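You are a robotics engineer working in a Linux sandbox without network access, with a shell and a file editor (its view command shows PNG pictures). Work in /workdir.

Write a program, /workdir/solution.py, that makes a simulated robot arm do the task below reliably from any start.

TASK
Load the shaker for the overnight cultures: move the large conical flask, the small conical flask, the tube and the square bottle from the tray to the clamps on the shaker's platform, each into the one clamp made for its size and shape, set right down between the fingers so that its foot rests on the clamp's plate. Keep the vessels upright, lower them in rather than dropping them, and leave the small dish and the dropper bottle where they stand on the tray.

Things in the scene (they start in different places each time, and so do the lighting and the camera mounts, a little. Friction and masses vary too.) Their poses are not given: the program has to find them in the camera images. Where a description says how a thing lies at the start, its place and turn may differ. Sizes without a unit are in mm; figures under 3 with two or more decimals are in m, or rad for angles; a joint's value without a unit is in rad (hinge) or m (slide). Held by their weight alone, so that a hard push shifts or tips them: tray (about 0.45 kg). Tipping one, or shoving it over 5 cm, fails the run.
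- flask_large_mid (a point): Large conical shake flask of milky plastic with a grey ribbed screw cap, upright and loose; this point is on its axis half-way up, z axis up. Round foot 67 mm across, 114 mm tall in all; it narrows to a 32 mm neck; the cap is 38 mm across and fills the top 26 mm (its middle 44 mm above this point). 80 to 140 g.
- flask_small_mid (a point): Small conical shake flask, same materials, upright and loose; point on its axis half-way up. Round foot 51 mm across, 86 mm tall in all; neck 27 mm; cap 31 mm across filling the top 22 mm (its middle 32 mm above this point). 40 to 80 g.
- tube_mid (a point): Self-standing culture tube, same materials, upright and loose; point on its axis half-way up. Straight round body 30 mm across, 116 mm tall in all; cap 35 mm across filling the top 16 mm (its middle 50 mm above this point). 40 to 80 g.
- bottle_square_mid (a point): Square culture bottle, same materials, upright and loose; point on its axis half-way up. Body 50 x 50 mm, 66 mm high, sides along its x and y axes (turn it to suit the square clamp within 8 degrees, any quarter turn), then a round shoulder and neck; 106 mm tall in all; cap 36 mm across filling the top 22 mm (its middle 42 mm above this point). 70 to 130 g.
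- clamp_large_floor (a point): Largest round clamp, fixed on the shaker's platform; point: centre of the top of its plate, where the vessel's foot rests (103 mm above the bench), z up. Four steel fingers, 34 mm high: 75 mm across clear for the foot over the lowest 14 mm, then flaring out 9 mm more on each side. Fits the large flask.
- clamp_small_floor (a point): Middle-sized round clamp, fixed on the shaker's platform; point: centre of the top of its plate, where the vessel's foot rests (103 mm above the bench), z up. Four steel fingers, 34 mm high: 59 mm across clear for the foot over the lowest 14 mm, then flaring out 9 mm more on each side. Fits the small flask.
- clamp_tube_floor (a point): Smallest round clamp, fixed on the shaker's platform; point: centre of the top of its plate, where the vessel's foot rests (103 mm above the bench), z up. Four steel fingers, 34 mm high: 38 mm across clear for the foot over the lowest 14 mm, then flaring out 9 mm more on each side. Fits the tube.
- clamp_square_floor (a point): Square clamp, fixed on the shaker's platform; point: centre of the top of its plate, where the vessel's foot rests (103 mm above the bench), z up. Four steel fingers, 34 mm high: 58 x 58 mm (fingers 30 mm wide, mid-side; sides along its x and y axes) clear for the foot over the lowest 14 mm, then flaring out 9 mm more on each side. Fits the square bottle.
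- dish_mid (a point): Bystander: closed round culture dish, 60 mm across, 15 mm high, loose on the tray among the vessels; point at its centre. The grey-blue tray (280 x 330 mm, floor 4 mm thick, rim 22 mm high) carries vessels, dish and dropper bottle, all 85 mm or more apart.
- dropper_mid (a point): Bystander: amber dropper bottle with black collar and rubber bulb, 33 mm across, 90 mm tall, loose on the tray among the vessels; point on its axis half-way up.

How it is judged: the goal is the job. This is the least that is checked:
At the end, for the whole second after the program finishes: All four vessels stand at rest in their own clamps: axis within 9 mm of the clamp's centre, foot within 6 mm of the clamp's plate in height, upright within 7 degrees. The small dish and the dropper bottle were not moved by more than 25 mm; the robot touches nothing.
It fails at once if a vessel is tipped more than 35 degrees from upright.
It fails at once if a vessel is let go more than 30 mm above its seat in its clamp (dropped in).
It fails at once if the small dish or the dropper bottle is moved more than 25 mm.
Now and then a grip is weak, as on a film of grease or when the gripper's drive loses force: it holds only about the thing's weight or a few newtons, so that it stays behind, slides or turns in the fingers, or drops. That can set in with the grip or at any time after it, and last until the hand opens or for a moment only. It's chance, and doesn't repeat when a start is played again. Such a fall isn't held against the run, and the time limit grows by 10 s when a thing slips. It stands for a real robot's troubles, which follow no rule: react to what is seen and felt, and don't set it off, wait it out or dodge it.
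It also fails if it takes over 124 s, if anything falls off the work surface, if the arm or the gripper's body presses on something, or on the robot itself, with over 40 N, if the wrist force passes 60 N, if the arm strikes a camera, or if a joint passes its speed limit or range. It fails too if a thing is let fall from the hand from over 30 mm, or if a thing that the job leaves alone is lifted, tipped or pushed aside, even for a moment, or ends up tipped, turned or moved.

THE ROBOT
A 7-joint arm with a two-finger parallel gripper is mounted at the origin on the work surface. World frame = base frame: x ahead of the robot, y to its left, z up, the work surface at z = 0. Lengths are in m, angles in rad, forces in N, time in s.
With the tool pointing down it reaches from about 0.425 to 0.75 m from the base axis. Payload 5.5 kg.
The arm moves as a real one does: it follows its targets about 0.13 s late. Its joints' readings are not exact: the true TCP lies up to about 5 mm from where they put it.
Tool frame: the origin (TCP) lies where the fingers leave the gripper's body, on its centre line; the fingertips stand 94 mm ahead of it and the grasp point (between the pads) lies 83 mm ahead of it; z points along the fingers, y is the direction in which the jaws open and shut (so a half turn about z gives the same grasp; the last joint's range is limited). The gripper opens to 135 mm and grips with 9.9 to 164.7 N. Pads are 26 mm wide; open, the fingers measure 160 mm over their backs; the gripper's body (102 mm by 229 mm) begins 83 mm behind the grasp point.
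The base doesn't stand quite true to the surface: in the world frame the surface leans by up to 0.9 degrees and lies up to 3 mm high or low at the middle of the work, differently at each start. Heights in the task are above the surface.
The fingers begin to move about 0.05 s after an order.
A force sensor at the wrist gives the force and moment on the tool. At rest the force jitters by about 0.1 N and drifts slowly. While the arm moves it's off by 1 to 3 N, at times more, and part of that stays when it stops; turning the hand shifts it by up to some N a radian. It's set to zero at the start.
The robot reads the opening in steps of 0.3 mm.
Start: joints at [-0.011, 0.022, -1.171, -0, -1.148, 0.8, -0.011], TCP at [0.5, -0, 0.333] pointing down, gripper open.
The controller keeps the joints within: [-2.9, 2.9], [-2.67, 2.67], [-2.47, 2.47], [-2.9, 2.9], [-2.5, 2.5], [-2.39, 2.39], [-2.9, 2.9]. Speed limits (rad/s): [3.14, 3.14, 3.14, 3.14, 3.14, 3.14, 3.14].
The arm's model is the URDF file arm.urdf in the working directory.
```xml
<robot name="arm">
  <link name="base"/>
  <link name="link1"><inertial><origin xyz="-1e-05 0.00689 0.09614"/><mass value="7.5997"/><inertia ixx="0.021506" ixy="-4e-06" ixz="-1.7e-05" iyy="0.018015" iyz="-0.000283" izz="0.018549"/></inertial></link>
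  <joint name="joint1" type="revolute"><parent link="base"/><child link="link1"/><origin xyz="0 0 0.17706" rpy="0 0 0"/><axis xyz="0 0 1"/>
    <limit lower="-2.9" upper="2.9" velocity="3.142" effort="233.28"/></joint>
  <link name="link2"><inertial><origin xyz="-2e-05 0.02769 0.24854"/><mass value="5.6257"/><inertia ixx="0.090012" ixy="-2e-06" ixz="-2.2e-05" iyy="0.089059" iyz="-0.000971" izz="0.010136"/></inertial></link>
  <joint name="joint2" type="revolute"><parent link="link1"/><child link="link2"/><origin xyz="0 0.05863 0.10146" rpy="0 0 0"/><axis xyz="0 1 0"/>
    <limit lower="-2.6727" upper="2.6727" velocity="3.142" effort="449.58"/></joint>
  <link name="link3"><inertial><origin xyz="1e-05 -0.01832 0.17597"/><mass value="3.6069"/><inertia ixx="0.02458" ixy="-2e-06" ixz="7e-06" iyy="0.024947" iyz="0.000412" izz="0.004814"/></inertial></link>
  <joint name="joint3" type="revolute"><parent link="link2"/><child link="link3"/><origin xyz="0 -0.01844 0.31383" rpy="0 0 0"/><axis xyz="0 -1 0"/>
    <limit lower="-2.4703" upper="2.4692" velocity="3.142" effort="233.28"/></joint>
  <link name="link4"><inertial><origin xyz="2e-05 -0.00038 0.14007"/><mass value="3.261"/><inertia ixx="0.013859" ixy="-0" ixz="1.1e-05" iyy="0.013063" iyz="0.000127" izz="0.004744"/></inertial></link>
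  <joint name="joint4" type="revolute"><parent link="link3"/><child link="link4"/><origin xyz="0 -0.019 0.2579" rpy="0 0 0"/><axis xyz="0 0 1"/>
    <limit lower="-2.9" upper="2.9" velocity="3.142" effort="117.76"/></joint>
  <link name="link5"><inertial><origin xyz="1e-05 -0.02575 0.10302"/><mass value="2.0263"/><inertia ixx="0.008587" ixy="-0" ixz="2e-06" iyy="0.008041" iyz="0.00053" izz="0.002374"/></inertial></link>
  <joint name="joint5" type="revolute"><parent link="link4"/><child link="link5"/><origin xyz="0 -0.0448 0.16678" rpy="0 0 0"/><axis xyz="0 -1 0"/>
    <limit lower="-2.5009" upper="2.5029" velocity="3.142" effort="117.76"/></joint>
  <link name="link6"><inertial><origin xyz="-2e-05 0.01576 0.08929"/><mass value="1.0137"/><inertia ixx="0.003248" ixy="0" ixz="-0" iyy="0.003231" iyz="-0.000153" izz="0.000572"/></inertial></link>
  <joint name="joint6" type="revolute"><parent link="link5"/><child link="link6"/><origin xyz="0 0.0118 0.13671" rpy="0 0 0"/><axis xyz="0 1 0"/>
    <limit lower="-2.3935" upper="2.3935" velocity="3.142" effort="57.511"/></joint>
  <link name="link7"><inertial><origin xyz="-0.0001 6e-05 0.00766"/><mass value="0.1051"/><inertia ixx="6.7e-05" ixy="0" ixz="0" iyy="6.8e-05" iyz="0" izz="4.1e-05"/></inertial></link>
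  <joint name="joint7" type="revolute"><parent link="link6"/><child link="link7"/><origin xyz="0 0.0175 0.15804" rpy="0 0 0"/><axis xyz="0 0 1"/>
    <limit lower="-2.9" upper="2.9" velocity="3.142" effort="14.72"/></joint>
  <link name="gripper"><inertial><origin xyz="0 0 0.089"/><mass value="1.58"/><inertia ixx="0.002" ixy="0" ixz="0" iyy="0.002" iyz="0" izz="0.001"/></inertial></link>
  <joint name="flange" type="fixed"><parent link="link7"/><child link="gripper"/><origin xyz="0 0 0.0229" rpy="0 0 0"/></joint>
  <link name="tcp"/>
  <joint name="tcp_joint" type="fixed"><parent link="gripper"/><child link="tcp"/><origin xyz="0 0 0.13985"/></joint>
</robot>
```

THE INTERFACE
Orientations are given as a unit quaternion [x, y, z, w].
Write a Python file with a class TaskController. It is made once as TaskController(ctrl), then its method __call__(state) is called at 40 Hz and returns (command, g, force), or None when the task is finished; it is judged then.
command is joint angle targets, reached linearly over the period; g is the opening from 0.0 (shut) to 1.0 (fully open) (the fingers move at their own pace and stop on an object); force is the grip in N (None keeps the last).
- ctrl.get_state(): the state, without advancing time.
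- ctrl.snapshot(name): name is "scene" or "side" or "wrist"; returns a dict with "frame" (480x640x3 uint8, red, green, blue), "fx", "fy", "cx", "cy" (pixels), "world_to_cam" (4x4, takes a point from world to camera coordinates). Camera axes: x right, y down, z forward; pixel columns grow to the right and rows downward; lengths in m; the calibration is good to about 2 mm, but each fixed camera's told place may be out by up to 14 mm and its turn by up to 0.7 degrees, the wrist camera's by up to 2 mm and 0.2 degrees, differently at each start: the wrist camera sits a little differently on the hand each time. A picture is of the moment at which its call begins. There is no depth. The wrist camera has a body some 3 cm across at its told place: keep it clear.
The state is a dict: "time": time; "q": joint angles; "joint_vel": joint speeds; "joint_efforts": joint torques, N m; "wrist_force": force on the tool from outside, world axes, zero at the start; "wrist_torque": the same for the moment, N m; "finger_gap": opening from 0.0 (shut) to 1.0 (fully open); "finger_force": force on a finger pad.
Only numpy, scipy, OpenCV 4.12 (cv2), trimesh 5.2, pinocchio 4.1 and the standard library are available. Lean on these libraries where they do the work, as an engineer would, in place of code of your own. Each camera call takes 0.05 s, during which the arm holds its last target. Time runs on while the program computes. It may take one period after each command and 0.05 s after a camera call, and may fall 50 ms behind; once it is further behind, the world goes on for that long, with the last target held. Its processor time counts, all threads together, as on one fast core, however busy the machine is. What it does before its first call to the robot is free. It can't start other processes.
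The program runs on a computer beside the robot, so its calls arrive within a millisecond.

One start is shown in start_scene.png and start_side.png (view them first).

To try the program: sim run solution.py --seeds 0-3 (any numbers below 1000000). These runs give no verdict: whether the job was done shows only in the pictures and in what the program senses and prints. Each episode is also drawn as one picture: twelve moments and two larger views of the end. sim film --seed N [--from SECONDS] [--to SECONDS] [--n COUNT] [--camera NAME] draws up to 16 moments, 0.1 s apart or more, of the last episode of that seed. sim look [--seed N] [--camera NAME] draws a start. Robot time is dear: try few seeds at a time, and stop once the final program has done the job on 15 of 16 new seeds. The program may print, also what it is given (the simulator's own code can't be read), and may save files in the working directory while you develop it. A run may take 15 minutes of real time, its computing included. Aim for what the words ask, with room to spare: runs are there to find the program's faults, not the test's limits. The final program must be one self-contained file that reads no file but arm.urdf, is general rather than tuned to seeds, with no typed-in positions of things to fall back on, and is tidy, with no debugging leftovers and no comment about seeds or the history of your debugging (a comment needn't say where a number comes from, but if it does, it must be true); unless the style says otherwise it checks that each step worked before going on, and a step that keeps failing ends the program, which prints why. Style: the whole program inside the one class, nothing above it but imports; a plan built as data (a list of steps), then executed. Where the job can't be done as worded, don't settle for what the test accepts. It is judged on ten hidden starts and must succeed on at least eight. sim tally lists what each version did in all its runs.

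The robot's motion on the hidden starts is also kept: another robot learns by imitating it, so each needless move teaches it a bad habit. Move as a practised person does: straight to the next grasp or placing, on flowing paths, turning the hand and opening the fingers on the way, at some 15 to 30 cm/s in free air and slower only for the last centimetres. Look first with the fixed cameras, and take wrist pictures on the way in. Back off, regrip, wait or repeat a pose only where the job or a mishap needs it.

View /workdir/start_scene.png

View /workdir/start_side.png

```bash
cd /workdir; ls -la; sim --help; sim run --help; sim look --help; sim film --help; nproc; diff <(cat arm.urdf | head -50) /dev/null | head -5
```

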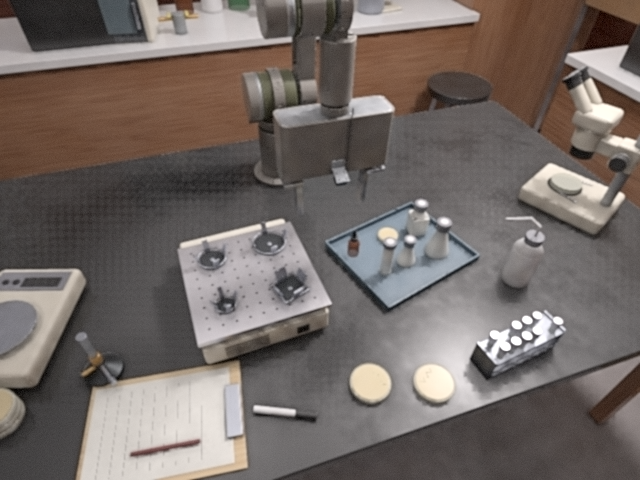

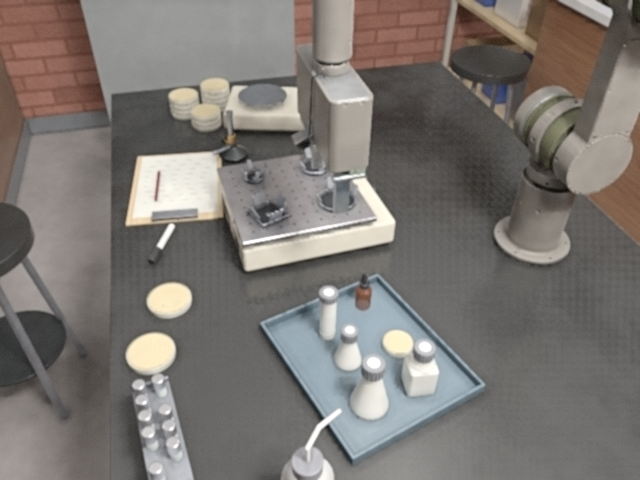

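```text
total 816
drwxr-xr-x  3 agent agent   4096 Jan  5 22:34 .
drwxr-xr-x 23 root  root    4096 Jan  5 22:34 ..
-rw-r--r--  1 agent agent   3487 Jan  1  1970 arm.urdf
drwxr-xr-x  2 agent agent   4096 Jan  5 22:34 pics
-rw-r--r--  1 agent agent 425399 Jan  1  1970 start_scene.png
-rw-r--r--  1 agent agent 389525 Jan  1  1970 start_side.png
usage: sim [-h] {run,look,film,tally} ...

positional arguments:
  {run,look,film,tally}

options:
  -h, --help            show this help message and exit
usage: sim run [-h] [--seeds SEEDS] [--film] program

positional arguments:
  program

options:
  -h, --help     show this help message and exit
  --seeds SEEDS
  --film
usage: sim look [-h] [--seed SEED] [--camera CAMERA]

options:
  -h, --help       show this help message and exit
  --seed SEED
  --camera CAMERA
usage: sim film [-h] [--seed SEED] [--from START] [--to STOP] [--n N]
                [--camera CAMERA]

options:
  -h, --help       show this help message and exit
  --seed SEED
  --from START
  --to STOP
  --n N
  --camera CAMERA
4
1,28d0
< <robot name="arm">
<   <link name="base"/>
<   <link name="link1"><inertial><origin xyz="-1e-05 0.00689 0.09614"/><mass value="7.5997"/><inertia ixx="0.021506" ixy="-4e-06" ixz="-1.7e-05" iyy="0.018015" iyz="-0.000283" izz="0.018549"/></inertial></link>
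<   <joint name="joint1" type="revolute"><parent link="base"/><child link="link1"/><origin xyz="0 0 0.17706" rpy="0 0 0"/><axis xyz="0 0 1"/>
```

```bash
cd /workdir; for s in 1 2 3; do time sim look --seed $s; done; sim look --seed 1 --camera wrist; ls pics; sim tally
```

```text
picture: /workdir/pics/look_1.png
picture: /workdir/pics/look_2.png
picture: /workdir/pics/look_3.png
picture: /workdir/pics/look_4.png
look_1.png
look_2.png
look_3.png
look_4.png
no runs yet

real	0m2.385s
user	0m0.016s
sys	0m0.012s

real	0m2.285s
user	0m0.025s
sys	0m0.004s

real	0m2.336s
user	0m0.028s
sys	0m0.000s
```

View /workdir/pics/look_1.png

View /workdir/pics/look_2.png

View /workdir/pics/look_3.png

View /workdir/pics/look_4.png

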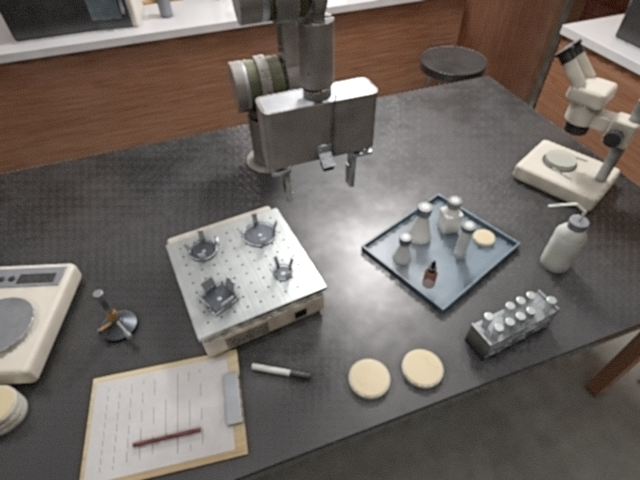

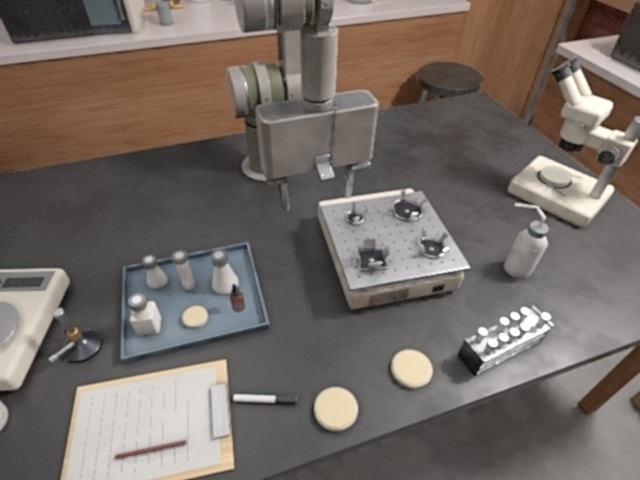

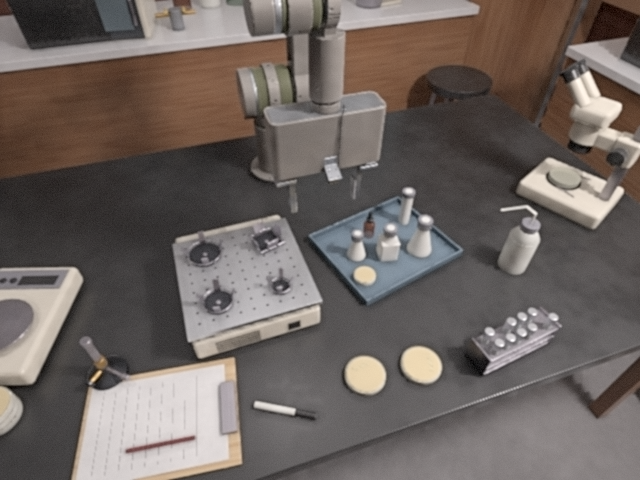

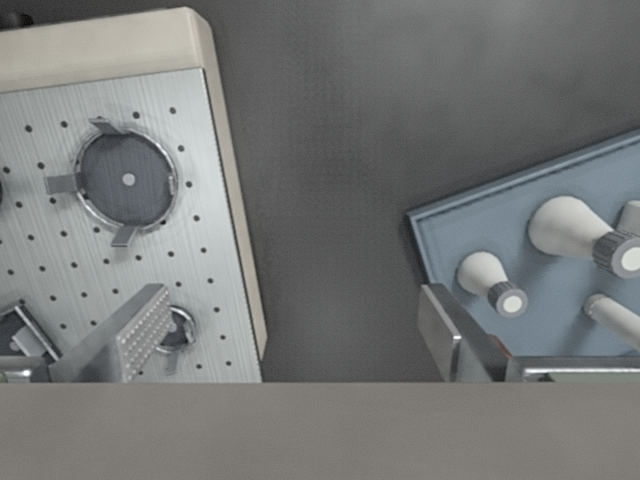

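```bash
cd /workdir; mkdir -p data; cat > grab.py <<'E'
import pickle, time, numpy as np, os
class TaskController:
    def __init__(s, ctrl):
        s.c=ctrl
    def __call__(s, st):
        d={n:s.c.snapshot(n) for n in ("scene","side","wrist")}
        d['state']=st
        h=int(d['scene']['frame'].sum())
        pickle.dump(d,open(f'data/start_{h}.pkl','wb'))
        np.set_printoptions(precision=4,suppress=True)
        print(h, st)
        for n in ("scene","side","wrist"):
            print(n,[d[n][k] for k in('fx','fy','cx','cy')],np.linalg.inv(d[n]['world_to_cam']))
        return None
E
sim run grab.py --seeds 0-7 | cut -c1-400| head -90; ls data
```

```text
seed 0: ran (1.45 s)
  peaks (forces smoothed over 0.04 s; joint_speed as a share of its limit): {'wrist_N': 0.01, 'joint_speed': 0.0}
  printed:
    104244020 {'time': 0.0, 'q': array([-0.0114,  0.023 , -1.1716,  0.0001, -1.1482,  0.8002, -0.0114]), 'joint_vel': array([-0.0014, -0.0006, -0.0015, -0.0001,  0.0007,  0.0022,  0.0002]), 'joint_efforts': array([ -0.3571, -52.3667,  47.1363,  -2.2835,   4.1071,  -0.0289,
             0.0107]), 'wrist_force': array([0., 0., 0.]), 'wrist_torque': array([-0.0022, -0.0014, -0.0034]), 'finger_force': 0.0, 'finger_gap': 1.0007102693104468}
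    scene [426.1527719047266, 426.1527719047266, 319.74305330012913, 248.36960540220616] [[ 0.3339  0.6698 -0.6633  1.2299]
     [ 0.9425 -0.2244  0.2478 -0.2793]
     [ 0.0171 -0.7078 -0.7062  0.8734]
     [ 0.      0.      0.      1.    ]]
    side [569.1506321614817, 569.1506321614817, 320.4338987659161, 244.73739632601402] [[-0.9639  0.1727 -0.2025  0.7482]
     [ 0.2661  0.6435 -0.7177  0.8244]
     [ 0.0063 -0.7457 -0.6662  0.8594]
     [ 0.      0.      0.      1.    ]]
    wrist [388.5974919396987, 388.5974919396987, 317.91819120365204, 243.5404046273989] [[-0.0007  0.9548  0.2974  0.4057]
     [ 1.      0.0005  0.0009  0.0101]
     [ 0.0007  0.2974 -0.9548  0.4312]
     [ 0.      0.      0.      1.    ]]
seed 1: ran (1.45 s)
  peaks (forces smoothed over 0.04 s; joint_speed as a share of its limit): {'wrist_N': 0.01, 'joint_speed': 0.0}
  printed:
    96391840 {'time': 0.0, 'q': array([-0.0114,  0.023 , -1.1716,  0.0001, -1.1482,  0.8002, -0.0114]), 'joint_vel': array([-0.0012, -0.0001,  0.0013,  0.0012,  0.0015,  0.0015,  0.0007]), 'joint_efforts': array([ -0.0457, -39.4974,  47.0788,  -2.1386,   5.9574,  -0.0883,
             0.0105]), 'wrist_force': array([0., 0., 0.]), 'wrist_torque': array([ 0.0033, -0.0076,  0.0022]), 'finger_force': 0.0, 'finger_gap': 1.0007102693104468}
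    scene [426.1527719047266, 426.1527719047266, 319.74305330012913, 248.36960540220616] [[ 0.3375  0.6841 -0.6466  1.228 ]
     [ 0.9412 -0.2557  0.2207 -0.2482]
     [-0.0144 -0.683  -0.7302  0.8572]
     [ 0.      0.      0.      1.    ]]
    side [569.1506321614817, 569.1506321614817, 320.4338987659161, 244.73739632601402] [[-0.9519  0.1883 -0.2416  0.7752]
     [ 0.3061  0.6164 -0.7255  0.8289]
     [ 0.0123 -0.7646 -0.6444  0.8426]
     [ 0.      0.      0.      1.    ]]
    wrist [388.5974919396987, 388.5974919396987, 317.91819120365204, 243.5404046273989] [[-0.0007  0.9548  0.2974  0.4057]
     [ 1.      0.0005  0.0009  0.0101]
     [ 0.0007  0.2974 -0.9548  0.4312]
     [ 0.      0.      0.      1.    ]]
seed 2: ran (1.45 s)
  peaks (forces smoothed over 0.04 s; joint_speed as a share of its limit): {'wrist_N': 0.02, 'joint_speed': 0.0}
  printed:
    99555640 {'time': 0.0, 'q': array([-0.0114,  0.023 , -1.1716,  0.0001, -1.1482,  0.8002, -0.0114]), 'joint_vel': array([ 0.0009,  0.0005,  0.001 , -0.0011,  0.0008,  0.0004,  0.0002]), 'joint_efforts': array([ -0.426 , -40.29  ,  47.1376,  -2.3132,   4.0836,  -0.0105,
            -0.0017]), 'wrist_force': array([0., 0., 0.]), 'wrist_torque': array([ 0.0008,  0.0043, -0.0024]), 'finger_force': 0.0, 'finger_gap': 1.0007102693104468}
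    scene [426.1527719047266, 426.1527719047266, 319.74305330012913, 248.36960540220616] [[ 0.3323  0.6829 -0.6505  1.1973]
     [ 0.9427 -0.2189  0.2518 -0.2483]
     [ 0.0295 -0.6969 -0.7165  0.8584]
     [ 0.      0.      0.      1.    ]]
    side [569.1506321614817, 569.1506321614817, 320.4338987659161, 244.73739632601402] [[-0.9652  0.1668 -0.2014  0.7497]
     [ 0.2613  0.6453 -0.7178  0.8351]
     [ 0.0103 -0.7455 -0.6665  0.8649]
     [ 0.      0.      0.      1.    ]]
    wrist [388.5974919396987, 388.5974919396987, 317.91819120365204, 243.5404046273989] [[-0.0007  0.9548  0.2974  0.4057]
     [ 1.      0.0005  0.0009  0.0101]
     [ 0.0007  0.2974 -0.9548  0.4312]
     [ 0.      0.      0.      1.    ]]
seed 3: ran (1.45 s)
  peaks (forces smoothed over 0.04 s; joint_speed as a share of its limit): {'wrist_N': 0.01, 'joint_speed': 0.0}
  printed:
    94515406 {'time': 0.0, 'q': array([-0.0114,  0.023 , -1.1716,  0.0001, -1.1481,  0.8002, -0.0114]), 'joint_vel': array([ 0.0002,  0.0008,  0.0006, -0.0007, -0.0005, -0.0008,  0.    ]), 'joint_efforts': array([ -0.0938, -40.9247,  39.711 ,  -1.7521,   5.5955,   0.0588,
             0.0128]), 'wrist_force': array([0., 0., 0.]), 'wrist_torque': array([-0.0022, -0.0031, -0.0047]), 'finger_force': 0.0, 'finger_gap': 1.0007102693104468}
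    scene [426.1527719047266, 426.1527719047266, 319.74305330012913, 248.36960540220616] [[ 0.3116  0.6904 -0.6529  1.2063]
     [ 0.9502 -0.2236  0.217  -0.2415]
     [ 0.0038 -0.688  -0.7257  0.8681]
     [ 0.      0.      0.      1.    ]]
    side [569.1506321614817, 569.1506321614817, 320.4338987659161, 244.73739632601402] [[-0.9548  0.2038 -0.2162  0.7526]
     [ 0.297   0.6332 -0.7148  0.8461]
     [-0.0088 -0.7467 -0.6651  0.8514]
     [ 0.      0.      0.      1.    ]]
    wrist [388.5974919396987, 388.5974919396987, 317.91819120365204, 243.5404046273989] [[-0.0007  0.9548  0.2974  0.4057]
     [ 1.      0.0005  0.0009  0.0101]
     [ 0.0007  0.2974 -0.9548  0.4312]
     [ 0.      0.      0.      1.    ]]
seed 4: ran (1.45 s)
  peaks (forces smoothed over 0.04 s; joint_speed as a share of its limit): {'wrist_N': 0.01, 'joint_speed': 0.0}
  printed:
    93307662 {'time': 0.0, 'q': array([-0.0114,  0.023 , -1.1716,  0.0001, -1.1482,  0.8002, -0.0114]), 'joint_vel': array([-0.0004, -0.0007, -0.0008,  0.0001,  0.0012,  0.0005, -0.0001]), 'joint_efforts': array([  0.0533, -39.7087,  39.5914,  -2.1306,   5.8978,  -0.0575,
            -0.0048]), 'wrist_force': array([0., 0., 0.]), 'wrist_torque': array([ 0.0087, -0.0062,  0.0093]), 'finger_force': 0.0, 'finger_gap': 1.0007102693104468}
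    scene [426.1527719047266, 426.1527719047266, 319.74305330012913, 248.36960540220616] [[ 0.2913  0.6481 -0.7036  1.2494]
     [ 0.9566 -0.1928  0.2184 -0.2472]
     [ 0.0059 -0.7367 -0.6762  0.8594]
     [ 0.      0.      0.      1.    ]]
    side [569.1506321614817, 569.1506321614817, 320.4338987659161, 244.73739632601402] [[-0.9687  0.162  -0.1882  0.7483]
     [ 0.2483  0.6399 -0.7273  0.8391]
     [ 0.0026 -0.7512 -0.6601  0.8437]
     [ 0.      0.      0.      1.    ]]
    wrist [388.5974919396987, 388.5974919396987, 317.91819120365204, 243.5404046273989] [[-0.0007  0.9548  0.2974  0.4057]
     [ 1.      0.0005  0.0009  0.0101]
     [ 0.0007  0.2974 -0.9548  0.4312]
     [ 0.      0.      0.      1.    ]]
seed 5: ran (1.45 s)
  peaks (forces smoothed over 0.04 s; joint_speed as a share of its limit): {'wrist_N': 0.01, 'joint_speed': 0.0}
  printed:
    100153771 {'time': 0.0, 'q': array([-0.0114,  0.023 , -1.1716,  0.0001, -1.1481,  0.8002, -0.0114]), 'joint_vel': array([-0.0008, -0.0013, -0.    , -0.0001,  0.0012, -0.0017, -0.0009]), 'joint_efforts': array([ -0.5352, -52.3739,  39.6438,  -2.3586,   5.7867,  -0.0289,
             0.0155]), 'wrist_force': array([0., 0., 0.]), 'wrist_torque': array([-0.0007,  0.002 ,  0.0032]), 'finger_force': 0.0, 'finger_gap': 1.0007102693104468}
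start_100153771.pkl
start_104244020.pkl
start_82636027.pkl
start_93307662.pkl
start_94515406.pkl
start_96391840.pkl
start_97911509.pkl
start_99555640.pkl
```

```bash
cd /workdir; cat > mont.py <<'E'
import pickle,glob,cv2,numpy as np,os
fs=sorted(glob.glob('data/start_*.pkl'),key=os.path.getmtime)
print(fs)
D=[pickle.load(open(f,'rb')) for f in fs]
for n in('scene','side','wrist'):
    im=np.vstack([np.hstack([d[n]['frame'] for d in D[i:i+3]]+[np.zeros((480,640,3),np.uint8)]*(3-len(D[i:i+3]))) for i in(0,3,6)])
    cv2.imwrite(f'pics/m_{n}.png',im[...,::-1])
import pinocchio as pin
m=pin.buildModelFromUrdf('arm.urdf');da=m.createData()
q=D[0]['state']['q'];pin.framesForwardKinematics(m,da,q);T=da.oMf[m.getFrameId('tcp')].homogeneous
np.set_printoptions(precision=4,suppress=True)
print(T)
for d in D[:3]:print(np.linalg.inv(T)@np.linalg.inv(d['wrist']['world_to_cam']))
E
python3 mont.py
```

View /workdir/pics/m_scene.png

View /workdir/pics/m_side.png

View /workdir/pics/m_wrist.png

```text
['data/start_99555640.pkl', 'data/start_96391840.pkl', 'data/start_94515406.pkl', 'data/start_104244020.pkl', 'data/start_100153771.pkl', 'data/start_82636027.pkl', 'data/start_93307662.pkl', 'data/start_97911509.pkl']
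[[-1.     -0.     -0.0013  0.4998]
 [-0.      1.      0.0001  0.    ]
 [ 0.0013  0.0001 -1.      0.3322]
 [ 0.      0.      0.      1.    ]]
[[ 0.0007 -0.9544 -0.2986  0.0942]
 [ 1.      0.0005  0.0008  0.01  ]
 [-0.0006 -0.2986  0.9544 -0.099 ]
 [ 0.      0.      0.      1.    ]]
[[ 0.0007 -0.9544 -0.2986  0.0942]
 [ 1.      0.0005  0.0008  0.01  ]
 [-0.0006 -0.2986  0.9544 -0.099 ]
 [ 0.      0.      0.      1.    ]]
[[ 0.0007 -0.9544 -0.2986  0.0942]
 [ 1.      0.0005  0.0008  0.01  ]
 [-0.0006 -0.2986  0.9544 -0.099 ]
 [ 0.      0.      0.      1.    ]]
```

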